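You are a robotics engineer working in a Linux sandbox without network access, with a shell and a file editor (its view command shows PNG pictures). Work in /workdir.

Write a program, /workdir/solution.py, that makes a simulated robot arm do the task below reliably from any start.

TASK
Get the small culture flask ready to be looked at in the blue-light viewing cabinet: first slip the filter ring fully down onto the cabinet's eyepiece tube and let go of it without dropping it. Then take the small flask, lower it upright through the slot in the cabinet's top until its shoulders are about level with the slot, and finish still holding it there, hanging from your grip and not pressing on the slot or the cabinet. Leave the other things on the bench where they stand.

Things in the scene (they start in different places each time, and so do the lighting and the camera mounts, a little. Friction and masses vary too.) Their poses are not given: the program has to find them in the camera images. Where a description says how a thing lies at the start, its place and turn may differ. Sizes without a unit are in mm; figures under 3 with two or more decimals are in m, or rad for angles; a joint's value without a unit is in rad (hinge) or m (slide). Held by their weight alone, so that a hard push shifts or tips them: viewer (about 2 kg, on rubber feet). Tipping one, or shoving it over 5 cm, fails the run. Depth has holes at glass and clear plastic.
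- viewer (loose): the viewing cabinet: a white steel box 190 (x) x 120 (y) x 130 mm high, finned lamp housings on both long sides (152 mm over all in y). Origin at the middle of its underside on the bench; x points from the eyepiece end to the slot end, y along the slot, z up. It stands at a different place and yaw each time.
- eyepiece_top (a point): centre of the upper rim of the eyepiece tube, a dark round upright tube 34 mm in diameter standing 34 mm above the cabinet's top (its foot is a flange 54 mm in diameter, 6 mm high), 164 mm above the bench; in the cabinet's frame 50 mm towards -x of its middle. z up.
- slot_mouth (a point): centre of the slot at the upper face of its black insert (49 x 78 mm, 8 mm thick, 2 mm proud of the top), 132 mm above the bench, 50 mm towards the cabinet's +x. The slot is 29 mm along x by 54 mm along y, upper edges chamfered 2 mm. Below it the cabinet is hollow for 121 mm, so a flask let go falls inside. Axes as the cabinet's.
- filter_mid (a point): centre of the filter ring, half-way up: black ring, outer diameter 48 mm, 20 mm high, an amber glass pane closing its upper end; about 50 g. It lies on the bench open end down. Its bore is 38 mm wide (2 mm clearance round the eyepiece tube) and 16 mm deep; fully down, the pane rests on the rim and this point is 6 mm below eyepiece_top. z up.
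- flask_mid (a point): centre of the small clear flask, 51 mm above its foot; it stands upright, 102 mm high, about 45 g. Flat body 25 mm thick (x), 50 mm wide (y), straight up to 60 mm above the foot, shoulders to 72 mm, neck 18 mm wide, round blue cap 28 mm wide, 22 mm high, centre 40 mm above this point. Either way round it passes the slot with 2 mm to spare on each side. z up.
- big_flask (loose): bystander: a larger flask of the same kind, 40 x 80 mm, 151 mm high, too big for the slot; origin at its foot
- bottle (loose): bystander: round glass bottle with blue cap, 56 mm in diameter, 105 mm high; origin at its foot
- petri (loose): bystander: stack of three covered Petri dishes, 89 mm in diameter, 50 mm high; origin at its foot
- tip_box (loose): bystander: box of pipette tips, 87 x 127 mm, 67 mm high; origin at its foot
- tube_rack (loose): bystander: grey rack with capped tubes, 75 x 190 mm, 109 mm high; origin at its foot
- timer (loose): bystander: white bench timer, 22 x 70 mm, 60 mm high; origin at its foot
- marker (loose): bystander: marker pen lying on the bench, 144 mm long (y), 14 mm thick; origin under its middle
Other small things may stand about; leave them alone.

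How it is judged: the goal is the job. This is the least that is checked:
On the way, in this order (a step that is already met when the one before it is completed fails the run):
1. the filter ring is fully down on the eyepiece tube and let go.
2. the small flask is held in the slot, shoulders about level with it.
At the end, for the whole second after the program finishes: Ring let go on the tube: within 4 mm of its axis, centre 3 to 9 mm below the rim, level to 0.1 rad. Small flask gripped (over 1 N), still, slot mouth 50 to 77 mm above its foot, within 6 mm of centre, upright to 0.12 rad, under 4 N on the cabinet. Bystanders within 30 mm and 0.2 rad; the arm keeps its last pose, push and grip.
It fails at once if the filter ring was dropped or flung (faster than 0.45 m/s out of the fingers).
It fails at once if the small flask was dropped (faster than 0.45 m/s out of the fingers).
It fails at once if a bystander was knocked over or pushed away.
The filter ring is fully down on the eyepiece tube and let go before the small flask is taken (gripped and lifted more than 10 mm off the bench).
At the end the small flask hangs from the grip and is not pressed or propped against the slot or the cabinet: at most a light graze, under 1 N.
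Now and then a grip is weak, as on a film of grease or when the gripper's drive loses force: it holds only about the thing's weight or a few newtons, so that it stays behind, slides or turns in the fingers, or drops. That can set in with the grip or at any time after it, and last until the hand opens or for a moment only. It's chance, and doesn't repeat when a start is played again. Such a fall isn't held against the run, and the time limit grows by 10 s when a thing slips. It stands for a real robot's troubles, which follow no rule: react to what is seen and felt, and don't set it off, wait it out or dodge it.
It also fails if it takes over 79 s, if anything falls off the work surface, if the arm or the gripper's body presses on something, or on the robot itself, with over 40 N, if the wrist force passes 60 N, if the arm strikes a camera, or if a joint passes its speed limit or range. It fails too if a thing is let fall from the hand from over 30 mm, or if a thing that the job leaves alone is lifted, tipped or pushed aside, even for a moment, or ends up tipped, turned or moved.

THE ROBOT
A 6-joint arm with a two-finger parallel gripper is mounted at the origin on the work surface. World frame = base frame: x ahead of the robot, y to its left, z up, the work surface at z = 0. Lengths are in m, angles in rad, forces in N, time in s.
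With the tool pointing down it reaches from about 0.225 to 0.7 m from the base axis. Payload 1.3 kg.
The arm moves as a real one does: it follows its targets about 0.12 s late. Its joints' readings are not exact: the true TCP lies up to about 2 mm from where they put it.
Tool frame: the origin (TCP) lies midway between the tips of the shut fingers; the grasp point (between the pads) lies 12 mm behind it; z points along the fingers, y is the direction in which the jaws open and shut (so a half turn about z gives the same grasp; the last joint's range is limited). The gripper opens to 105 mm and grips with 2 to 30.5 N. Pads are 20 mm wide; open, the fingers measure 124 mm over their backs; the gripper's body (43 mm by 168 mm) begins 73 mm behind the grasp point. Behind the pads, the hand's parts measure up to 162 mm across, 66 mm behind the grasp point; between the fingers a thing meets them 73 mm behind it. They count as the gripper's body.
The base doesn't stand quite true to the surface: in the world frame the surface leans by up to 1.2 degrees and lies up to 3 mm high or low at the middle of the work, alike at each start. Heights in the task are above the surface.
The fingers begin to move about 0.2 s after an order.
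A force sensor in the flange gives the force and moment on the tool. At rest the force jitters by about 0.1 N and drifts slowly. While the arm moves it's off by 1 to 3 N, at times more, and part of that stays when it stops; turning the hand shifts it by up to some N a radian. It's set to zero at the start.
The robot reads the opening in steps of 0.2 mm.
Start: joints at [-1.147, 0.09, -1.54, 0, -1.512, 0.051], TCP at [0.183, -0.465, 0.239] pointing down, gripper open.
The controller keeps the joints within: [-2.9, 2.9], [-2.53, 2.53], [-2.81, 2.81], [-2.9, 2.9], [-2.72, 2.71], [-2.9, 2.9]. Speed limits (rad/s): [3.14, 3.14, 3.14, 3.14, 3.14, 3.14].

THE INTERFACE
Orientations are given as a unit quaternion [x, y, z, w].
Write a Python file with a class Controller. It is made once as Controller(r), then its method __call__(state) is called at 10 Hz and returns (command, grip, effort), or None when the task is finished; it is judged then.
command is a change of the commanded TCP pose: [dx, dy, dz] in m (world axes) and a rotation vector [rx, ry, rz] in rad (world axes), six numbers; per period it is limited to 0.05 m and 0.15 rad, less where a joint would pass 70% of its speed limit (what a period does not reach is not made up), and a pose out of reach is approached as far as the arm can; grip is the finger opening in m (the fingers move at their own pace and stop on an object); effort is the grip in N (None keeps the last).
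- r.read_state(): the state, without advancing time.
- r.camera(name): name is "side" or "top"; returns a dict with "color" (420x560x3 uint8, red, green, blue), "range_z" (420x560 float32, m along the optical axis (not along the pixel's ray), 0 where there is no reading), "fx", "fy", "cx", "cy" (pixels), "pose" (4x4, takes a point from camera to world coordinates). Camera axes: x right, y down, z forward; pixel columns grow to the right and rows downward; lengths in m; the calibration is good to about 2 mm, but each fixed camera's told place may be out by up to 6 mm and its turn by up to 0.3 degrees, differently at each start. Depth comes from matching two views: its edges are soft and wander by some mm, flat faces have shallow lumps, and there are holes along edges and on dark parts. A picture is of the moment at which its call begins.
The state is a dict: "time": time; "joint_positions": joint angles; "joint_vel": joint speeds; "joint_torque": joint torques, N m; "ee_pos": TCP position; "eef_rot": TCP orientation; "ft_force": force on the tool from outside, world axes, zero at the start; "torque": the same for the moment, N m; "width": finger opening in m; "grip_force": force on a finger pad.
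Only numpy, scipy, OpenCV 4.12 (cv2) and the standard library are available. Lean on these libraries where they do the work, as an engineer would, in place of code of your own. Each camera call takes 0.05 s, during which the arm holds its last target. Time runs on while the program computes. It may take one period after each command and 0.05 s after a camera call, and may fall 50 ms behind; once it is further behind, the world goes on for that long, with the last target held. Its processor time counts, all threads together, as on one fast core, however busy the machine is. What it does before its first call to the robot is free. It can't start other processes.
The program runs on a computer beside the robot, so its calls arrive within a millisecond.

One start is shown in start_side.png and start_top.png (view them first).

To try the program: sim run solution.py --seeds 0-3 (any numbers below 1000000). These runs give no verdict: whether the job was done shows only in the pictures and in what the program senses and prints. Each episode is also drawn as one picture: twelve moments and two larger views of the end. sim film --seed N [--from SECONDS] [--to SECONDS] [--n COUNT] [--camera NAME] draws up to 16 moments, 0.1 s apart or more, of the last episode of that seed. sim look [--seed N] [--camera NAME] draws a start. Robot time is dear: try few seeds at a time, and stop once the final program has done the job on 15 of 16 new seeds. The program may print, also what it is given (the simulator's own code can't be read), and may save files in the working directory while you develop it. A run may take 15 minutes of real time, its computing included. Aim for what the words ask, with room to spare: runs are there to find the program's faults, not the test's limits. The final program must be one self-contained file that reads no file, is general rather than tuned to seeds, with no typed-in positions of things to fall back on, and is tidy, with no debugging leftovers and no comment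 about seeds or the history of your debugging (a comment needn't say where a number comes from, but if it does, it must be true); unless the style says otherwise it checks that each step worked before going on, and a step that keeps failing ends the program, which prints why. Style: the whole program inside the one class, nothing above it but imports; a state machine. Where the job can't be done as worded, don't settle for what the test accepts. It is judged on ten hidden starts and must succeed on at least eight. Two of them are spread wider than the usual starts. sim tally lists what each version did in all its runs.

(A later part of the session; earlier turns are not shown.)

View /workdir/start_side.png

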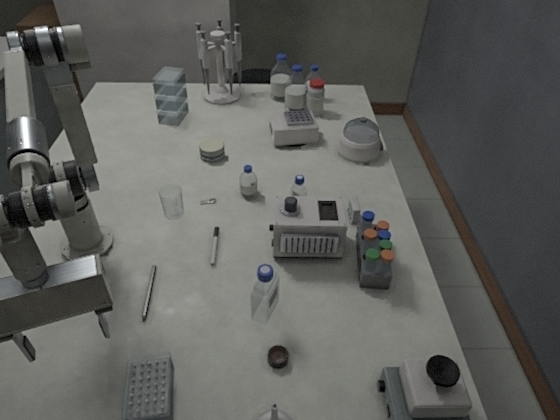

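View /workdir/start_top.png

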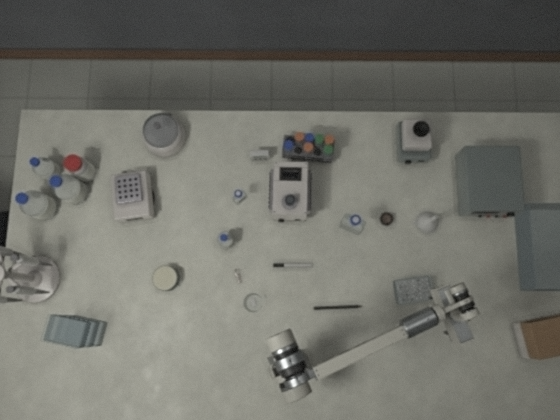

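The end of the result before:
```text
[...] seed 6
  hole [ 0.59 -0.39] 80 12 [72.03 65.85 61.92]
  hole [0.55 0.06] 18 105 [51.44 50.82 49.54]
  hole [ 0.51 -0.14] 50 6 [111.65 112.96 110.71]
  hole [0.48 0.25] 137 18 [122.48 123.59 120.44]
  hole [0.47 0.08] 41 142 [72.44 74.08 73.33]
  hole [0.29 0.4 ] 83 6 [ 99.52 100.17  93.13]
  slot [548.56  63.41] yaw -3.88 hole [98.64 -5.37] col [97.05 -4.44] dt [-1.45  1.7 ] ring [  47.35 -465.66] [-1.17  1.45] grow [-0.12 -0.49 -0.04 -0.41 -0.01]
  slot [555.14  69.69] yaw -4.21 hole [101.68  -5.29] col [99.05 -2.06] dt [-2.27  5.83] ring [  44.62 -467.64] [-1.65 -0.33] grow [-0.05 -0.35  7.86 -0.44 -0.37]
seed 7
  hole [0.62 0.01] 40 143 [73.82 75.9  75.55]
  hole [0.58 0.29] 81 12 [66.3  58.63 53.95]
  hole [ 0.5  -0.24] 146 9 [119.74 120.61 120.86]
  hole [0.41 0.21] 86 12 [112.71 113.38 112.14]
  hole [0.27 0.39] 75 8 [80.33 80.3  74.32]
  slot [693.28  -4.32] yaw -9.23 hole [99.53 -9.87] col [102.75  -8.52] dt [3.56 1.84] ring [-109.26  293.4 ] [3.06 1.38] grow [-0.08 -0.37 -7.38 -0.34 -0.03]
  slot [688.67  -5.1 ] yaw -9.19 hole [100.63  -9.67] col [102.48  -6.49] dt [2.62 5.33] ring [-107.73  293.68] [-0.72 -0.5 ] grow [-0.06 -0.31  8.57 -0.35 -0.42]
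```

```bash
cd /workdir; cat > ex1.py <<'E'
import numpy as np, pickle
from scipy.spatial.transform import Rotation as R
class Controller:
    def __init__(s,r):
        s.r=r; s.g=None; s.log=[]; s.pics={}; s.grip=.105; s.eff=5; s.tag=''
    def __call__(s,st):
        s.st=st
        if s.g is None: s.p=st['ee_pos'].copy(); s.R=R.from_quat(st['eef_rot']); s.g=s.main()
        try: c=next(s.g)
        except StopIteration:
            pickle.dump((s.log,s.pics),open('/workdir/ex1.pkl','wb')); return None
        s.log.append(dict(st,tag=s.tag,p=s.p.copy()))
        return c,s.grip,s.eff
    def wait(s,n):
        for i in range(n): yield np.zeros(6)
    def move(s,p,yaw,v=.25):
        Rg=R.from_euler('z',yaw)*R.from_euler('x',np.pi); d=np.array(p)-s.p; w=(Rg*s.R.inv()).as_rotvec()
        n=int(max(3,np.linalg.norm(d)/v*15,np.linalg.norm(w)/1.4*15))+1
        u=np.linspace(0,1,n+1); u=np.diff(3*u**2-2*u**3)
        for k in u:
            s.p=s.p+d*k; yield np.r_[d*k,w*k]
        s.R=Rg
    def pic(s,k):
        s.pics[k]=(s.st,{n:[s.r.camera(n) for i in range(4)] for n in('side','top')})
    def main(s):
        t=np.array([.4925,.0935]) # seed 5 estimate
        t=np.array([.469,.0915]); ring=np.array([.509,-.249])
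        s.tag='go'; yield from s.move([.3,-.35,.26],-1.4); yield from s.move([*t,.24],-np.pi/2); yield from s.wait(6); s.pic('open')
        s.tag='down'; yield from s.move([*t,.150],-np.pi/2,.1); yield from s.wait(6)
        s.tag='close'; s.eff=3; s.grip=0; yield from s.wait(25); s.pic('tube')
        s.tag='open'; s.grip=.07; yield from s.wait(10)
        s.tag='rot'; yield from s.move([*t,.150],0); yield from s.wait(6)
        s.tag='close2'; s.eff=6; s.grip=0; yield from s.wait(18)
        s.tag='open'; s.grip=.07; yield from s.wait(10)
        s.tag='up'; yield from s.move([*t,.18],0,.1); s.grip=0; yield from s.wait(15)
        s.tag='touch'; f0=s.st['ft_force'][2]
        while s.st['ft_force'][2]-f0<4 and s.p[2]>.15:
            s.p[2]-=.0008; yield np.array([0,0,-.0008,0,0,0])
        s.tag='hold'; yield from s.wait(6)
        s.tag='up'; s.grip=.09; yield from s.move([*t,.22],0,.1)
        s.tag='toring'; yield from s.move([*ring,.2],-np.pi/2); yield from s.move([*ring,.011],-np.pi/2,.15); yield from s.wait(5); s.pic('atring')
        s.tag='grip'; s.eff=20; s.grip=0; yield from s.wait(15)
        s.tag='lift'; yield from s.move([*ring,.19],-np.pi/2,.15); yield from s.move([*t,.18],-np.pi/2); yield from s.wait(5); s.pic('h90')
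        s.tag='rot';yield from s.move([*t,.18],-np.pi/4); yield from s.wait(5); s.pic('h45')
        yield from s.move([*t,.18],0); yield from s.wait(5); s.pic('h0')
E
sim run ex1.py --seeds 5; cat > l1.py <<'E'
import pickle,numpy as np
np.set_printoptions(precision=2,suppress=True,linewidth=200)
log,pics=pickle.load(open('ex1.pkl','rb'))
for l in log: print('%5.2f %-6s'%(l['time'],l['tag']),(l['ee_pos']*1e3).round(1),((l['ee_pos']-l['p'])*1e3).round(1),l['ft_force'],(l['torque']*100).round(1),'%.1f %.1f'%(l['width']*1e3,l['grip_force']))
E
python3 l1.py > l1.txt; sed -n 1,230p l1.txt
```

```bash
cd /workdir; sed -n '231,$p' l1.txt; ls pics
```

```text
seed 5: stopped at 36.90 s: the program stopped with an error, or used up its computing time (36.9 s)
  peaks (forces smoothed over 0.04 s; joint_speed as a share of its limit): {'wrist_N': 10.3, 'joint_speed': 0.44}
  printed:
    Traceback (most recent call last):
      File "/workdir/ex1.py", line 9, in __call__
        try: c=next(s.g)
               ~~~~^^^^^
    StopIteration
    
    During handling of the above exception, another exception occurred:
    
    Traceback (most recent call last):
      File "/workdir/ex1.py", line 11, in __call__
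        pickle.dump((s.log,s.pics),open('/workdir/ex1.pkl','wb')); return None
        ~~~~~~~~~~~^^^^^^^^^^^^^^^^^^^^^^^^^^^^^^^^^^^^^^^^^^^^^^
    OSError: [Errno 27] File too large
seed 5 drawn, picture: /workdir/pics/film_9_5.png
1 run
Traceback (most recent call last):
  File "/workdir/l1.py", line 3, in <module>
    log,pics=pickle.load(open('ex1.pkl','rb'))
             ~~~~~~~~~~~^^^^^^^^^^^^^^^^^^^^^^
_pickle.UnpicklingError: pickle data was truncated
```

```text
film_9_5.png
```

```bash
cd /workdir; ls -la ex1.pkl data | head -5; python3 - <<'E'
import pickle,io,numpy as np
# salvage the log and the complete pictures from the truncated pickle
u=pickle._Unpickler(open('ex1.pkl','rb'))
try: u.load()
except Exception as e: print(repr(e))
fl=[x for s in u.metastack+[u.stack] for x in s]
print([(type(x).__name__, len(x) if hasattr(x,'__len__') else 0) for x in fl][:30])
log=fl[0]; pics={}
for i,x in enumerate(fl):
    if isinstance(x,str) and isinstance(fl[i+1],tuple): pics[x]=fl[i+1]
print(pics.keys()); pickle.dump((log,pics),open('ex1b.pkl','wb'))
E
sed -i 's/ex1.pkl/ex1b.pkl/' l1.py; python3 l1.py > l1.txt; sed -n 1,225p l1.txt
```

```bash
cd /workdir; sed -n '226,$p' l1.txt
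```

View /workdir/pics/film_9_5.png

```text
-rw-r--r-- 1 agent agent 67108864 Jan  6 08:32 ex1.pkl

data:
total 154408
drwxr-xr-x 2 agent agent     4096 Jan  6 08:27 .
EOFError()
[('list', 345), ('dict', 0), ('str', 4), ('tuple', 2), ('str', 4), ('tuple', 2), ('str', 6), ('tuple', 2), ('str', 3), ('tuple', 2), ('str', 3), ('tuple', 2), ('str', 2), ('dict', 10), ('dict', 0), ('str', 4), ('list', 0), ('dict', 0), ('str', 5), ('ndarray', 420), ('str', 7), ('ndarray', 0), ('int', 0), ('tuple', 2), ('Float32DType', 0), ('bool', 0), ('bytes', 335097)]
dict_keys(['open', 'tube', 'atring', 'h90', 'h45'])
 0.00 go     [ 182.3 -464.9  237.2] [-3.3 -3.2 -0.6] [0. 0. 0.] [-1.1 -0.4 -0.1] 105.1 0.0
 0.10 go     [ 182.5 -464.8  237.2] [-12.1 -11.9  -2.4] [ 0.08 -0.19 -0.14] [-1.7  1.1  0.3] 105.1 0.0
 0.20 go     [ 186.  -462.6  237.8] [-21.8 -22.6  -4.3] [ 0.15 -1.25  0.77] [-5.2  1.7 -0.2] 105.1 0.0
 0.30 go     [ 194.4 -454.6  239.7] [-29.3 -30.1  -5.5] [-0.68 -0.28  0.09] [-4.9  2.  -0.5] 105.1 0.0
 0.40 go     [ 207.2 -442.3  242.3] [-34.  -34.9  -6.3] [-0.82 -0.44  0.76] [-3.8  0.4 -0.7] 105.1 0.0
 0.50 go     [ 222.9 -427.2  245.4] [-35.7 -36.8  -6.6] [-0.78  0.49 -1.1 ] [-1.7 -0.8 -2.7] 104.9 0.0
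 0.60 go     [ 240.1 -410.5  248.8] [-34.5 -35.7  -6.3] [-0.18  0.   -0.34] [-1.6 -1.4 -1. ] 104.9 0.0
 0.70 go     [ 257.4 -393.7  252.3] [-30.3 -31.7  -5.4] [ 0.9  -0.55  0.35] [ 0.  -4.3 -2.6] 104.9 0.0
 0.80 go     [ 273.5 -378.   255.4] [-23.2 -24.8  -3.9] [ 0.91  1.52 -0.8 ] [-0.1 -3.2 -2.1] 104.9 0.0
 0.90 go     [ 286.8 -365.   258.1] [-13.2 -15.   -1.9] [ 1.04  0.34 -0.53] [-0.5 -5.7 -3.1] 104.9 0.0
 1.00 go     [ 296.  -356.   259.9] [-4.6 -7.5 -0. ] [-0.08  1.19  1.25] [ 2.7 -7.2 -1.7] 104.9 0.0
 1.10 go     [ 300.  -351.7  260.7] [-2.3 -7.7  1. ] [ 0.35 -0.32  0.94] [-0.3 -5.3 -3.1] 104.9 0.0
 1.20 go     [ 301.  -349.2  260.8] [ -4.  -12.4   1.4] [0.12 0.02 0.09] [-2.3 -4.1 -2.2] 104.9 0.0
 1.30 go     [ 302.4 -344.9  260.6] [ -6.3 -17.8   1.7] [0.38 0.57 0.11] [-3.  -2.6 -2.9] 104.9 0.0
 1.40 go     [ 305.  -337.8  260.4] [ -8.3 -22.7   2. ] [ 1.   -1.41 -0.06] [-3.2 -2.6 -3.7] 104.9 0.0
 1.50 go     [ 308.7 -328.1  260.1] [-10.  -27.    2.3] [-0.25 -0.95  0.12] [-1.8 -2.3 -1.2] 104.9 0.0
 1.60 go     [ 313.3 -316.2  259.7] [-11.5 -30.9   2.6] [ 1.06  0.73 -0.81] [-1.5 -4.2 -3.9] 104.9 0.0
 1.70 go     [ 318.6 -302.3  259.1] [-12.9 -34.5   2.8] [-0.01  0.18 -0.16] [-1.6 -2.1 -1.5] 104.9 0.0
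 1.80 go     [ 324.6 -286.6  258.4] [-14.1 -37.8   3. ] [ 0.52 -1.29 -0.45] [-2.6 -4.5 -3.2] 104.9 0.0
 1.90 go     [ 331.2 -269.3  257.6] [-15.2 -40.6   3.1] [ 1.   -0.27  0.01] [-0.8 -3.4 -2.5] 104.9 0.0
 2.00 go     [ 338.4 -250.6  256.8] [-16.1 -43.    3.3] [ 1.11 -0.3   1.07] [-0.9 -3.4 -1.7] 104.9 0.0
 2.10 go     [ 346.1 -230.7  255.9] [-16.8 -44.9   3.4] [ 2.05 -0.93  1.14] [-1.5 -2.2 -1.9] 104.9 0.0
 2.20 go     [ 354.  -209.7  255. ] [-17.4 -46.3   3.5] [ 0.24  0.57 -0.23] [-0.  -3.5 -1.9] 104.9 0.0
 2.30 go     [ 362.2 -187.9  254.1] [-18.  -47.2   3.5] [ 0.76 -1.06  0.12] [-0.3 -6.2 -3.1] 104.9 0.0
 2.40 go     [ 370.6 -165.6  253.1] [-18.3 -47.8   3.6] [-0.23 -2.08  0.3 ] [-1.6 -5.5 -3.8] 104.9 0.0
 2.50 go     [ 379.2 -143.   252.1] [-18.4 -47.9   3.7] [ 0.86 -0.53  0.72] [ 0.7 -7.1 -2.6] 104.9 0.0
 2.60 go     [ 387.6 -120.2  251.9] [-18.5 -47.5   4.5] [ 2.01 -0.11  1.06] [-1.5 -7.2 -3.5] 104.9 0.0
 2.70 go     [395.  -97.3 250.8] [-19.5 -46.4   4.3] [1.56 0.24 0.68] [ 0.1 -4.2 -2.3] 104.9 0.0
 2.80 go     [402.9 -74.9 249.2] [-19.7 -45.2   3.7] [ 1.76  0.07 -0.04] [-1.9 -4.9 -2.7] 104.9 0.0
 2.90 go     [411.2 -53.3 248.3] [-19.1 -43.6   3.7] [ 2.05 -0.5  -0.32] [ 0.  -7.8 -3.4] 104.9 0.0
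 3.00 go     [419.2 -32.3 247.4] [-18.3 -41.5   3.7] [ 1.57 -1.99  0.55] [ 0.2 -6.5 -2.7] 104.9 0.0
 3.10 go     [426.9 -12.2 246.6] [-17.4 -39.    3.6] [ 0.56 -0.09  0.58] [ 1.2 -6.3 -2.1] 104.9 0.0
 3.20 go     [434.1   6.7 245.8] [-16.2 -35.9   3.6] [ 2.37 -1.08  1.88] [-0.3 -6.8 -3.6] 104.9 0.0
 3.30 go     [440.8  24.2 245. ] [-14.9 -32.4   3.5] [ 0.78 -0.08  2.59] [ 1.8 -7.9 -2.9] 104.9 0.0
 3.40 go     [446.9  40.1 244.3] [-13.4 -28.5   3.3] [ 0.6  -0.39 -0.38] [-1.5 -7.4 -3.3] 104.9 0.0
 3.50 go     [452.3  54.3 243.7] [-11.7 -24.    3.1] [ 0.44 -0.67 -0.74] [ 0.1 -6.9 -2.8] 104.9 0.0
 3.60 go     [457.2  66.4 243.2] [ -9.5 -19.1   2.9] [ 0.2   0.78 -0.41] [ 0.3 -6.8 -3.4] 104.9 0.0
 3.70 go     [461.9  76.3 242.6] [ -6.5 -13.6   2.6] [ 1.69  0.77 -0.18] [ 0.5 -7.4 -4.3] 104.9 0.0
 3.80 go     [465.5  83.8 241.9] [-3.5 -7.7  1.9] [ 1.5  -0.59 -0.35] [-1.1 -8.  -3. ] 104.9 0.0
 3.90 go     [467.7  88.4 241.4] [-1.3 -3.1  1.4] [ 1.24  0.5  -0.87] [ 1.1 -6.5 -1.7] 104.9 0.0
 4.00 go     [468.7  90.4 241.2] [-0.3 -1.1  1.2] [ 1.5   0.11 -0.1 ] [-0.5 -7.1 -2.7] 104.9 0.0
 4.10 go     [469.   90.7 241.2] [ 0.  -0.8  1.2] [ 1.09 -0.22  0.33] [-2.  -7.4 -3.5] 104.9 0.0
 4.20 go     [469.1  90.7 241.3] [ 0.1 -0.8  1.3] [ 1.02 -0.33  0.17] [-1.2 -7.  -3.7] 104.9 0.0
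 4.30 go     [469.2  90.7 241.3] [ 0.2 -0.8  1.3] [ 0.89 -0.3   0.24] [-1.4 -6.9 -3.8] 104.9 0.0
 4.40 go     [469.2  90.7 241.3] [ 0.2 -0.8  1.3] [ 1.36 -0.28  0.25] [-1.5 -7.1 -3.8] 104.9 0.0
 4.50 down   [469.2  90.7 241.3] [ 0.2 -0.8  2.6] [ 1.2  -0.23  0.01] [-0.2 -7.1 -2.7] 104.9 0.0
 5.00 down   [469.4  90.9 241.3] [ 0.4 -0.6  6.3] [ 0.91 -0.13  0.04] [-2.4 -7.1 -3.7] 104.9 0.0
 5.10 down   [470.3  91.2 241.2] [ 1.3 -0.3 11.8] [ 1.28  0.84 -0.03] [-0.3 -7.2 -3.3] 104.9 0.0
 5.20 down   [471.1  91.4 239. ] [ 2.1 -0.1 16.9] [1.34 0.02 0.62] [ 2.7 -7.2 -1.2] 104.9 0.0
 5.30 down   [470.5  91.2 232.7] [ 1.5 -0.3 18.9] [ 1.83 -0.56 -0.74] [-0.2 -6.3 -3.3] 104.9 0.0
 5.40 down   [469.9  91.1 224.6] [ 0.9 -0.4 20.1] [ 1.55  0.41 -0.62] [ 0.9 -7.2 -3.3] 104.9 0.0
 5.50 down   [469.6  91.  215.9] [ 0.6 -0.5 20.9] [1.12 0.28 0.11] [-0.3 -9.8 -4.5] 104.9 0.0
 5.60 down   [469.4  91.  206.6] [ 0.4 -0.5 21.1] [ 2.38  0.09 -0.56] [-1.2 -9.2 -5.2] 104.9 0.0
 5.70 down   [469.3  90.9 196.9] [ 0.3 -0.6 20.7] [ 1.76 -0.4   0.12] [-1.  -9.2 -4.1] 104.9 0.0
 5.80 down   [469.3  90.9 187.4] [ 0.3 -0.6 19.5] [ 1.01 -0.53  1.05] [-1.2 -4.1 -3.2] 104.9 0.0
 5.90 down   [469.2  90.9 178.2] [ 0.2 -0.6 17.5] [ 0.85 -0.2   0.77] [ 1.4 -9.8 -1.5] 104.9 0.0
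 6.00 down   [469.2  90.9 169.8] [ 0.2 -0.6 14.8] [ 1.47 -0.5   0.05] [ 2.1 -8.5 -2.3] 104.9 0.0
 6.10 down   [469.1  90.9 162.5] [ 0.1 -0.6 11.2] [ 0.86  0.28 -0.04] [-1.2 -6.9 -3.2] 104.9 0.0
 6.20 down   [469.1  90.9 156.9] [ 0.1 -0.6  6.9] [ 0.66 -0.38 -0.08] [ 2.  -6.8 -1.9] 104.9 0.0
 6.30 down   [469.1  90.9 153.1] [ 0.1 -0.6  3.1] [ 0.68 -0.01 -0.35] [ 0.4 -7.6 -2.8] 104.9 0.0
 6.40 down   [469.2  90.9 151.6] [ 0.2 -0.6  1.6] [ 1.26  0.17 -0.2 ] [ 1.3 -8.5 -2.2] 104.9 0.0
 6.50 down   [469.3  91.  151.4] [ 0.3 -0.5  1.4] [1.52 0.29 0.14] [ 2.6 -9.3 -1.4] 104.9 0.0
 6.60 down   [469.3  91.  151.4] [ 0.3 -0.5  1.4] [1.32 0.27 0.01] [ 2.4 -8.7 -0.6] 104.9 0.0
 6.70 down   [469.3  91.  151.4] [ 0.3 -0.5  1.4] [1.43 0.36 0.16] [ 2.1 -9.  -2.8] 104.9 0.0
 6.80 down   [469.3  91.  151.4] [ 0.3 -0.5  1.4] [1.13 0.26 0.11] [ 2.7 -8.9 -2.8] 104.9 0.0
 6.90 close  [469.3  91.  151.4] [ 0.3 -0.5  1.4] [1.27 0.35 0.17] [ 1.9 -8.5 -1.4] 104.9 0.0
 7.00 close  [469.3  91.  151.4] [ 0.3 -0.5  1.4] [1.42 0.31 0.14] [ 2.8 -9.5 -1.8] 104.9 0.0
 7.10 close  [469.3  91.  151.4] [ 0.3 -0.5  1.4] [1.57 0.26 0.14] [ 2.4 -9.  -1.8] 104.9 0.0
 7.20 close  [469.3  90.9 151.4] [ 0.3 -0.6  1.4] [1.19 0.48 0.47] [ 2.6 -9.5 -3.4] 90.9 0.0
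 7.30 close  [469.2  90.9 151.2] [ 0.2 -0.6  1.2] [1.36 0.03 0.16] [ 0.4 -8.2 -2.6] 69.2 0.0
 7.40 close  [469.2  90.9 151.2] [ 0.2 -0.6  1.2] [1.33 0.18 0.39] [ 1.  -8.5 -1.4] 46.6 0.0
 7.50 close  [469.2  90.9 151.2] [ 0.2 -0.6  1.2] [ 1.9  -0.03 -0.04] [  0.7 -15.6  -2.2] 33.8 3.0
 7.60 close  [469.2  90.9 151.2] [ 0.2 -0.6  1.2] [ 1.8   0.1  -0.39] [  0.8 -15.5  -3. ] 33.8 3.0
 7.70 close  [469.2  90.9 151.2] [ 0.2 -0.6  1.2] [ 1.76  0.04 -0.16] [  0.2 -16.   -2.3] 33.8 3.0
 7.80 close  [469.2  90.9 151.2] [ 0.2 -0.6  1.2] [1.53 0.25 0.  ] [  1.2 -16.3  -2.4] 33.8 3.0
 7.90 close  [469.2  90.9 151.2] [ 0.2 -0.6  1.2] [ 1.71  0.33 -0.04] [  0.3 -16.   -2.2] 33.8 3.0
 8.00 close  [469.2  90.9 151.2] [ 0.2 -0.6  1.2] [ 1.76  0.15 -0.09] [  0.1 -15.9  -1.5] 33.8 3.0
 8.10 close  [469.2  90.9 151.2] [ 0.2 -0.6  1.2] [ 1.86  0.24 -0.15] [  0.3 -15.3  -1.6] 33.8 3.0
 8.20 close  [469.2  90.9 151.2] [ 0.2 -0.6  1.2] [ 1.58  0.14 -0.15] [ -0.3 -16.1  -2.9] 33.8 3.0
 8.30 close  [469.2  90.9 151.2] [ 0.2 -0.6  1.2] [1.74 0.03 0.03] [  0.4 -15.8  -2.7] 33.8 3.0
 8.40 close  [469.2  90.9 151.2] [ 0.2 -0.6  1.2] [ 1.81  0.12 -0.19] [  0.7 -16.2  -3.6] 33.8 3.0
 8.50 close  [469.2  90.9 151.2] [ 0.2 -0.6  1.2] [ 1.8   0.13 -0.12] [ -0.6 -16.8  -2.3] 33.8 3.0
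 8.60 close  [469.2  90.9 151.2] [ 0.2 -0.6  1.2] [ 1.67  0.28 -0.2 ] [ -0.5 -15.9  -3. ] 33.8 3.0
 8.70 close  [469.2  90.9 151.2] [ 0.2 -0.6  1.2] [ 1.9   0.33 -0.13] [  0.6 -16.8  -1. ] 33.8 3.0
 8.80 close  [469.2  90.9 151.2] [ 0.2 -0.6  1.2] [ 1.91  0.08 -0.16] [ -0.2 -15.7  -2.5] 33.8 3.0
 8.90 close  [469.2  90.9 151.2] [ 0.2 -0.6  1.2] [ 1.73  0.05 -0.04] [ -0.4 -16.   -2.4] 33.8 3.0
 9.00 close  [469.2  90.9 151.2] [ 0.2 -0.6  1.2] [ 1.92  0.08 -0.26] [  0.6 -15.2  -2.9] 33.8 3.0
 9.10 close  [469.2  90.9 151.2] [ 0.2 -0.6  1.2] [ 1.59 -0.06 -0.04] [  1.  -16.8  -2.3] 33.8 3.0
 9.20 close  [469.2  90.9 151.2] [ 0.2 -0.6  1.2] [ 1.9   0.05 -0.17] [  0.7 -16.2  -2.5] 33.8 3.0
 9.30 close  [469.2  90.9 151.2] [ 0.2 -0.6  1.2] [1.77 0.04 0.04] [ -0.1 -16.3  -2. ] 33.8 3.0
 9.40 open   [469.2  90.9 151.2] [ 0.2 -0.6  1.2] [ 1.84  0.06 -0.14] [  1.1 -17.1  -3.3] 33.8 3.0
 9.90 open   [469.2  90.9 151.2] [ 0.2 -0.6  1.2] [1.7  0.33 0.05] [  1.2 -16.2  -2.6] 33.8 3.0
10.00 open   [469.2  90.9 151.2] [ 0.2 -0.6  1.2] [ 1.68  0.18 -0.03] [ -0.4 -16.4  -1.9] 33.8 3.0
10.10 open   [469.2  90.9 151.2] [ 0.2 -0.6  1.2] [1.33 0.41 0.19] [ 2.2 -9.4 -2.7] 47.9 0.0
10.20 open   [469.2  90.9 151.2] [ 0.2 -0.6  1.2] [ 1.37  0.1  -0.11] [ 2.5 -9.3 -2.5] 66.0 0.0
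10.30 open   [469.2  90.9 151.2] [ 0.2 -0.6  1.2] [ 1.37  0.09 -0.11] [ 2.5 -9.5 -2.8] 69.6 0.0
10.40 open   [469.2  90.9 151.2] [ 0.2 -0.6  1.2] [ 1.35  0.2  -0.01] [ 2.  -8.8 -2.9] 69.9 0.0
10.50 open   [469.2  90.9 151.2] [ 0.2 -0.6  1.2] [1.44 0.48 0.22] [ 0.9 -9.8 -1.6] 69.9 0.0
10.60 open   [469.2  90.9 151.2] [ 0.2 -0.6  1.2] [1.26 0.19 0.1 ] [ 1.9 -8.9 -2.9] 69.9 0.0
10.70 open   [469.2  90.9 151.2] [ 0.2 -0.6  1.2] [1.22 0.01 0.25] [ 2.  -9.4 -3. ] 69.9 0.0
10.80 rot    [469.2  90.9 151.2] [ 0.2 -0.6  1.2] [1.35 0.08 0.15] [ 2.5 -8.7 -3.9] 69.9 0.0
10.90 rot    [469.2  90.9 151.2] [ 0.2 -0.6  1.2] [0.94 0.15 0.07] [ 2.  -9.8 -2. ] 69.9 0.0
11.00 rot    [469.2  90.9 151.2] [ 0.2 -0.6  1.2] [1.36 0.25 0.25] [ 1.5 -7.3 -2.3] 69.9 0.0
11.10 rot    [469.2  90.9 151.2] [ 0.2 -0.6  1.2] [ 1.34  0.55 -0.12] [ 0.4 -6.8 -3. ] 69.9 0.0
11.20 rot    [469.2  90.9 151.2] [ 0.2 -0.6  1.2] [1.24 0.03 0.15] [ 0.9 -7.5 -2.6] 69.9 0.0
11.30 rot    [469.2  90.9 151.2] [ 0.2 -0.6  1.2] [ 0.23  1.1  -0.19] [ 0.9 -4.9 -2.1] 69.9 0.0
11.40 rot    [469.   90.9 150.9] [-0.  -0.6  0.9] [ 0.01  0.33 -0.5 ] [ 1.5 -2.7 -1.5] 69.9 0.0
11.50 rot    [468.9  90.9 150.8] [-0.1 -0.6  0.8] [-0.47  0.64 -0.31] [-1.9  1.  -1.6] 69.9 0.0
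11.60 rot    [468.9  90.8 150.6] [-0.1 -0.7  0.6] [-0.41  0.92  0.5 ] [-1.5  0.8  0.8] 69.9 0.0
11.70 rot    [468.9  90.9 150.5] [-0.1 -0.6  0.5] [-0.61 -0.38  1.16] [-0.3  3.1  2.5] 69.9 0.0
11.80 rot    [468.9  90.8 150.4] [-0.1 -0.7  0.4] [-1.88 -1.6   0.28] [-4.4  6.1  3.9] 69.9 0.0
11.90 rot    [468.9  90.8 150.3] [-0.1 -0.7  0.3] [-1.18 -2.31  0.08] [-5.1  6.9  4.8] 69.9 0.0
12.00 rot    [468.9  90.8 150.2] [-0.1 -0.7  0.2] [-1.02 -1.77 -0.06] [-5.1  7.5  5.4] 69.9 0.0
12.10 rot    [468.9  90.8 150.1] [-0.1 -0.7  0.1] [-0.87 -0.97  0.61] [-9.4  8.5  7.1] 69.9 0.0
12.20 rot    [468.9  90.9 150.1] [-0.1 -0.6  0.1] [-0.93 -2.41  1.12] [-9.1  9.9  9. ] 69.9 0.0
12.30 rot    [468.8  90.9 150. ] [-0.2 -0.6  0. ] [-2.51 -1.41  0.27] [-13.5  12.4  11.3] 69.9 0.0
12.40 rot    [468.8  91.  150. ] [-0.2 -0.5  0. ] [-1.22 -2.82  0.95] [-15.5  10.   11.6] 69.9 0.0
12.50 rot    [468.8  91.  150. ] [-0.2 -0.5  0. ] [-1.64 -2.59  0.16] [-14.9  11.   10.1] 69.9 0.0
12.60 rot    [468.8  91.1 150. ] [-0.2 -0.4  0. ] [-1.83 -2.63  0.33] [-15.5  14.1  12.3] 69.9 0.0
12.70 rot    [468.9  91.3 150. ] [-0.1 -0.2 -0. ] [-1.84 -2.81  0.3 ] [-16.9  12.4  14.2] 69.9 0.0
12.80 rot    [468.9  91.3 150. ] [-0.1 -0.2 -0. ] [-1.69 -2.95  0.41] [-15.5  13.6  14.6] 69.9 0.0
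12.90 rot    [468.9  91.3 150. ] [-0.1 -0.2 -0. ] [-2.15 -2.72  0.27] [-15.2  13.4  13.5] 69.9 0.0
13.00 rot    [469.   91.1 150. ] [-0.  -0.4 -0. ] [-1.88 -2.92  0.21] [-15.8  12.2  12.4] 69.9 0.0
13.10 close2 [469.   90.9 150.1] [-0.  -0.6  0.1] [-2.08 -2.4   0.  ] [-17.4  12.4  12.4] 69.9 0.0
13.20 close2 [469.1  90.9 150.6] [ 0.1 -0.6  0.6] [-1.79 -2.64 -0.42] [-17.1  11.2  13. ] 69.9 0.0
13.30 close2 [469.1  90.9 150.9] [ 0.1 -0.6  0.9] [-1.89 -2.84 -0.06] [-18.2  10.7  13.5] 69.9 0.0
13.40 close2 [469.2  90.8 151.1] [ 0.2 -0.7  1.1] [-1.78 -2.81 -0.11] [-18.1  11.3  12.9] 55.9 0.0
13.50 close2 [469.2  90.8 151.2] [ 0.2 -0.7  1.2] [-1.78 -2.1  -0.55] [-43.   10.7  12. ] 34.2 1.7
13.60 close2 [469.2  90.6 151.2] [ 0.2 -0.9  1.2] [-2.48 -3.48 -0.22] [-31.2  20.8  14.7] 33.7 6.0
13.70 close2 [469.2  90.6 151.2] [ 0.2 -0.9  1.2] [-2.28 -3.36 -0.58] [-30.3  20.8  14.6] 33.7 6.0
13.80 close2 [469.2  90.6 151.2] [ 0.2 -0.9  1.2] [-2.3  -3.69 -0.4 ] [-35.8  18.2  15.2] 33.7 6.0
13.90 close2 [469.2  90.6 151.2] [ 0.2 -0.9  1.2] [-2.16 -3.7  -0.6 ] [-36.7  16.9  13.9] 33.7 6.0
14.00 close2 [469.2  90.6 151.2] [ 0.2 -0.9  1.2] [-2.1  -3.97 -0.37] [-36.9  16.9  14.8] 33.7 6.0
14.10 close2 [469.2  90.6 151.2] [ 0.2 -0.9  1.2] [-2.19 -3.87 -0.62] [-38.4  15.7  13.8] 33.7 6.0
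14.20 close2 [469.2  90.6 151.2] [ 0.2 -0.9  1.2] [-2.01 -4.16 -0.79] [-38.8  15.   13.3] 33.7 6.0
14.30 close2 [469.2  90.6 151.2] [ 0.2 -0.9  1.2] [-2.02 -4.21 -0.59] [-39.9  13.2  13.4] 33.7 6.0
14.40 close2 [469.2  90.6 151.2] [ 0.2 -0.9  1.2] [-1.78 -4.04 -0.47] [-42.   13.2  14.3] 33.7 6.0
14.50 close2 [469.2  90.6 151.2] [ 0.2 -0.9  1.2] [-2.   -4.1  -0.75] [-40.5  12.7  14.5] 33.7 6.0
14.60 close2 [469.2  90.6 151.2] [ 0.2 -0.9  1.2] [-2.12 -3.95 -0.81] [-40.5  12.5  14.2] 33.7 6.0
14.70 close2 [469.2  90.6 151.2] [ 0.2 -0.9  1.2] [-1.96 -4.2  -1.01] [-40.4  13.6  14.2] 33.7 6.0
14.80 close2 [469.2  90.6 151.2] [ 0.2 -0.9  1.2] [-1.96 -4.16 -0.68] [-41.6  13.3  14.5] 33.7 6.0
14.90 open   [469.2  90.6 151.2] [ 0.2 -0.9  1.2] [-1.92 -4.16 -0.83] [-41.7  12.7  14.2] 33.7 6.0
15.00 open   [469.2  90.6 151.2] [ 0.2 -0.9  1.2] [-1.97 -4.32 -0.57] [-39.8  13.9  14.8] 33.7 6.0
15.10 open   [469.2  90.6 151.2] [ 0.2 -0.9  1.2] [-2.14 -3.99 -0.75] [-42.2  14.7  14.2] 33.7 6.0
15.20 open   [469.3  90.9 151.2] [ 0.3 -0.6  1.2] [-2.19 -2.88 -0.18] [-19.1  11.8  14.8] 47.9 0.0
15.30 open   [469.3  90.9 151.2] [ 0.3 -0.6  1.2] [-2.19 -3.13 -0.12] [-16.7  13.5  12.6] 66.0 0.0
15.40 open   [469.3  90.9 151.2] [ 0.3 -0.6  1.2] [-1.94 -2.97 -0.29] [-18.   12.1  13.1] 69.6 0.0
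15.50 open   [469.3  90.9 151.2] [ 0.3 -0.6  1.2] [-2.05 -3.06 -0.08] [-18.7  11.2  13.3] 69.9 0.0
15.60 open   [469.3  90.9 151.2] [ 0.3 -0.6  1.2] [-1.9  -2.57 -0.54] [-18.3  11.3  11.8] 69.9 0.0
15.70 open   [469.3  90.9 151.2] [ 0.3 -0.6  1.2] [-1.94 -3.09 -0.46] [-19.5  12.1  14.2] 69.9 0.0
15.80 open   [469.3  90.9 151.2] [ 0.3 -0.6  1.2] [-1.82 -2.89 -0.33] [-17.9  11.3  12.3] 69.9 0.0
15.90 up     [469.3  90.9 151.2] [ 0.3 -0.6 -1.9] [-2.02 -3.1  -0.38] [-18.1  12.3  12.3] 69.9 0.0
16.00 up     [469.3  90.9 151.3] [ 0.3 -0.6 -9.2] [-2.07 -3.16 -0.26] [-18.9  11.7  13.8] 69.9 0.0
16.10 up     [467.8  90.5 152.7] [ -1.2  -1.  -16.7] [-1.84 -2.95  0.01] [-18.1  13.2  12.3] 69.9 0.0
16.20 up     [467.7  90.5 159.4] [ -1.3  -1.  -17.5] [-1.84 -2.8  -1.14] [-17.8   9.3  12.3] 69.9 0.0
16.30 up     [468.7  90.7 169. ] [ -0.3  -0.8 -11. ] [-0.93 -3.13  0.2 ] [-16.7  12.1  13.7] 69.9 0.0
16.40 up     [469.4  90.9 177. ] [ 0.4 -0.6 -3. ] [-1.74 -3.55  0.04] [-19.2   9.5  12.2] 69.9 0.0
16.50 up     [469.5  91.  180.8] [ 0.5 -0.5  0.8] [-1.34 -2.86  0.23] [-18.8   9.   13. ] 69.9 0.0
16.60 up     [469.3  90.9 181.3] [ 0.3 -0.6  1.3] [-1.36 -2.8  -0.35] [-17.9   9.1  10. ] 69.9 0.0
16.70 up     [469.2  90.9 181.3] [ 0.2 -0.6  1.3] [-1.66 -2.8  -0.11] [-17.4   9.3  12.4] 55.9 0.0
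16.80 up     [469.1  90.8 181.3] [ 0.1 -0.7  1.3] [-1.7  -2.8   0.08] [-17.4   9.3  11.6] 34.2 0.0
16.90 up     [469.2  90.8 181.3] [ 0.2 -0.7  1.3] [-1.75 -2.87  0.06] [-17.5  10.4  11.2] 11.4 0.0
17.00 up     [469.2  90.7 181.3] [ 0.2 -0.8  1.3] [-1.5  -2.66 -0.11] [-16.8   9.9  12.3] 1.3 0.0
17.10 up     [469.2  90.7 181.3] [ 0.2 -0.8  1.3] [-1.77 -2.95  0.05] [-17.6  10.8  13.3] 0.6 0.0
17.20 up     [469.2  90.7 181.3] [ 0.2 -0.8  1.3] [-1.81 -2.84  0.09] [-17.   10.5  11.8] 0.6 0.0
17.30 up     [469.3  90.7 181.5] [ 0.3 -0.8  1.5] [-1.58 -2.84  0.32] [-15.5  11.4  13. ] 0.6 0.0
17.40 up     [469.4  90.8 181.6] [ 0.4 -0.7  1.6] [-2.   -2.76  0.18] [-17.5  11.1  12.5] 0.6 0.0
17.50 up     [469.4  90.7 181.5] [ 0.4 -0.8  1.5] [-1.72 -2.74  0.02] [-17.1  11.8  12.2] 0.6 0.0
17.60 up     [469.4  90.7 181.5] [ 0.4 -0.8  1.5] [-1.72 -2.8  -0.09] [-16.6  12.4  11.6] 0.6 0.0
17.70 up     [469.4  90.7 181.6] [ 0.4 -0.8  1.6] [-1.85 -2.88 -0.31] [-17.9  11.5  12.3] 0.6 0.0
17.80 up     [469.4  90.7 181.6] [ 0.4 -0.8  1.6] [-1.78 -2.92 -0.19] [-18.3  10.8  12.4] 0.6 0.0
17.90 touch  [469.4  90.7 181.5] [ 0.4 -0.8  2.3] [-1.81 -2.79 -0.24] [-17.2  10.8  12.4] 0.6 0.0
18.00 touch  [469.4  90.7 181.6] [ 0.4 -0.8  3.2] [-1.84 -2.83 -0.27] [-18.5  11.2  12. ] 0.6 0.0
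18.10 touch  [469.4  90.7 181.6] [ 0.4 -0.8  4. ] [-1.83 -2.6  -0.05] [-16.8  11.2  12.8] 0.6 0.0
18.20 touch  [469.9  90.8 181.6] [ 0.9 -0.7  4.8] [-2.05 -2.98  0.38] [-17.2  11.7  13. ] 0.6 0.0
18.30 touch  [470.5  91.  181.6] [ 1.5 -0.5  5.6] [-2.27 -2.74 -0.18] [-17.3  12.5  13.3] 0.6 0.0
18.40 touch  [470.6  91.  181. ] [ 1.6 -0.5  5.8] [-2.09 -2.77  0.26] [-16.4  12.3  12.3] 0.6 0.0
18.50 touch  [470.2  90.9 179.7] [ 1.2 -0.6  5.3] [-1.44 -3.16 -0.01] [-17.2  12.7  12.1] 0.6 0.0
18.60 touch  [469.8  90.8 178.5] [ 0.8 -0.7  4.9] [-1.31 -2.6   0.09] [-16.3  11.4  10.2] 0.6 0.0
18.70 touch  [469.6  90.8 176.9] [ 0.6 -0.7  4.1] [-1.66 -2.29  0.09] [-16.9  10.9  13. ] 0.6 0.0
18.80 touch  [469.4  90.8 175.6] [ 0.4 -0.7  3.6] [-1.88 -2.73  0.12] [-18.1  11.   12.6] 0.6 0.0
18.90 touch  [469.3  90.9 174.5] [ 0.3 -0.6  3.3] [-1.85 -2.7   0.12] [-16.7  10.9  12.9] 0.6 0.0
19.00 touch  [469.3  90.9 173.5] [ 0.3 -0.6  3.1] [-1.82 -2.72  0.07] [-17.9  11.5  12.9] 0.6 0.0
19.10 touch  [469.3  90.9 172.6] [ 0.3 -0.6  3. ] [-1.85 -2.88  0.1 ] [-17.   12.2  12.4] 0.6 0.0
19.20 touch  [469.3  90.9 171.8] [ 0.3 -0.6  3. ] [-1.92 -2.6   0.36] [-13.8  15.2  13.9] 0.6 0.0
19.30 touch  [469.3  90.9 171. ] [ 0.3 -0.6  3. ] [-1.73 -2.68  0.24] [-15.1  12.2  13.1] 0.6 0.0
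19.40 touch  [469.2  90.9 170.2] [ 0.2 -0.6  3. ] [-1.92 -2.72  0.49] [-15.3  10.7  11.5] 0.6 0.0
19.50 touch  [469.3  90.9 169.4] [ 0.3 -0.6  3. ] [-1.69 -2.93 -0.07] [-17.6   9.7  11.8] 0.6 0.0
19.60 touch  [469.3  90.9 168.6] [ 0.3 -0.6  3. ] [-1.45 -2.75  0.23] [-16.8  10.2  12.2] 0.6 0.0
19.70 touch  [469.3  90.9 167.8] [ 0.3 -0.6  3. ] [-1.52 -2.6   0.2 ] [-16.5   9.3  10.8] 0.6 0.0
19.80 touch  [469.2  90.9 166.9] [ 0.2 -0.6  2.9] [-0.97 -2.43  0.77] [-13.8  10.8  11.5] 0.6 0.0
19.90 touch  [469.3  90.9 166.2] [ 0.3 -0.6  3. ] [-1.52 -2.79  0.18] [-15.9  11.1  12. ] 0.6 0.0
20.00 touch  [469.2  90.9 165.4] [ 0.2 -0.6  3. ] [-1.49 -2.9   0.48] [-17.1  11.3  12.6] 0.6 0.0
20.10 touch  [469.2  90.9 164.5] [ 0.2 -0.6  2.9] [-2.03 -2.91  0.32] [-16.4  10.3  11.9] 0.6 0.0
20.20 touch  [469.3  90.9 163.7] [ 0.3 -0.6  2.9] [-1.92 -2.72  0.42] [-16.1  11.5  12.1] 0.6 0.0
20.30 touch  [469.2  90.9 163. ] [ 0.2 -0.6  3. ] [-1.97 -2.69  0.21] [-16.8  13.   12.5] 0.6 0.0
20.40 touch  [469.3  90.9 162.6] [ 0.3 -0.6  3.4] [-3.17 -2.95  2.94] [-22.2  39.4  11.8] 0.6 1.3
20.50 hold   [469.3  90.9 162.6] [ 0.3 -0.6  3.4] [-5.66 -3.19  6.33] [-27.2  81.1  10.1] 0.6 3.1
20.60 hold   [469.4  90.9 162.6] [ 0.4 -0.6  3.4] [-7.08 -3.25  8.41] [-29.8 108.2  10.2] 0.6 4.1
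20.70 hold   [469.4  90.9 162.6] [ 0.4 -0.6  3.4] [-7.25 -3.35  8.64] [-30.7 113.4  10. ] 0.6 4.3
20.80 hold   [469.4  90.9 162.6] [ 0.4 -0.6  3.4] [-7.5  -3.29  8.8 ] [-31.5 115.8   9.2] 0.6 4.3
20.90 hold   [469.4  90.9 162.6] [ 0.4 -0.6  3.4] [-7.52 -3.37  8.67] [-30.7 114.7   8.9] 0.6 4.3
21.00 hold   [469.4  90.9 162.6] [ 0.4 -0.6  3.4] [-7.49 -3.3   8.76] [-31.  115.    9.5] 0.6 4.3
21.10 up     [469.4  90.9 162.6] [ 0.4 -0.6  1.7] [-7.63 -3.35  8.99] [-30.5 114.4   9.7] 0.6 4.3
21.20 up     [469.4  90.9 162.6] [ 0.4 -0.6 -3. ] [-7.31 -3.55  8.73] [-31.4 114.5   9.2] 0.6 4.3
21.30 up     [469.3  90.9 162.6] [ 0.3 -0.6 -9.8] [-3.84 -2.78  6.75] [-22.   52.8  10.9] 0.6 3.2
21.40 up     [467.6  91.  163. ] [ -1.4  -0.5 -17.6] [-1.09 -2.14  0.16] [-15.   11.6  10.9] 14.6 0.0
21.50 up     [466.9  90.8 167.4] [ -2.1  -0.7 -22.2] [-2.14 -2.57 -0.36] [-15.7   9.5  11.6] 36.3 0.0
21.60 up     [467.8  90.9 177. ] [ -1.2  -0.6 -21.6] [-2.33 -2.99  0.92] [-17.5   9.8  12.8] 58.9 0.0
21.70 up     [468.7  91.1 187.9] [ -0.3  -0.4 -19. ] [-2.01 -3.35 -0.1 ] [-16.7   9.1  11.9] 81.5 0.0
21.80 up     [469.1  91.2 198.1] [  0.1  -0.3 -15.6] [-0.68 -2.23  0.55] [-18.2  10.3  12.4] 89.0 0.0
21.90 up     [469.3  91.2 207. ] [  0.3  -0.3 -11.3] [-1.77 -2.02  0.47] [-16.4  10.7  12.5] 89.9 0.0
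22.00 up     [469.4  91.2 214.1] [ 0.4 -0.3 -5.9] [-1.92 -3.42  0.25] [-17.3  10.2  11.5] 89.9 0.0
22.10 toring [469.4  91.3 218.9] [ 0.1  2.  -1. ] [-1.09 -2.7  -0.08] [-18.4   9.1  12.7] 89.9 0.0
22.20 toring [469.3  91.1 220.9] [-0.7  8.3  1.4] [-1.28 -2.48 -0.14] [-15.8  10.6  11.3] 89.9 0.0
22.30 toring [469.6  88.8 221.2] [-1.6 16.2  2.3] [-1.49 -1.47 -0.14] [-12.4  10.2  10.5] 89.9 0.0
22.40 toring [470.7  82.7 221.6] [-2.1 23.6  3.5] [-1.94 -1.31  0.93] [-12.6  12.4  12. ] 89.9 0.0
22.50 toring [472.3  72.7 222.2] [-2.4 29.9  5. ] [-2.83 -3.22  0.31] [-11.9  12.9  11.5] 89.9 0.0
22.60 toring [474.   59.3 221.5] [-2.9 35.3  5.5] [-1.81 -2.68  0.63] [-11.   12.7   9.8] 89.9 0.0
22.70 toring [475.9  43.2 220.9] [-3.5 40.   6. ] [-1.68 -0.18  0.82] [-11.3  10.    8.8] 89.9 0.0
22.80 toring [477.8  24.6 220.9] [-4.2 43.7  7.4] [-1.59 -1.34 -0.42] [-10.   11.2   8.6] 89.9 0.0
22.90 toring [479.1   4.  219.8] [-5.6 46.5  7.7] [-3.17 -0.14  0.33] [-8.9 10.3  6.5] 89.9 0.0
23.00 toring [480.9 -18.1 217.7] [-6.6 48.5  7. ] [-1.14 -0.76 -1.32] [-6.6 10.1  5.8] 89.9 0.0
23.10 toring [483.6 -41.3 216.4] [-6.8 49.6  7.1] [-0.41 -2.15 -1.2 ] [-5.3  9.6  4.8] 89.9 0.0
23.20 toring [486.5 -65.2 215.1] [-6.8 49.8  7.3] [-2.3   0.57  0.08] [-3.7  5.6  3.2] 89.9 0.0
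```

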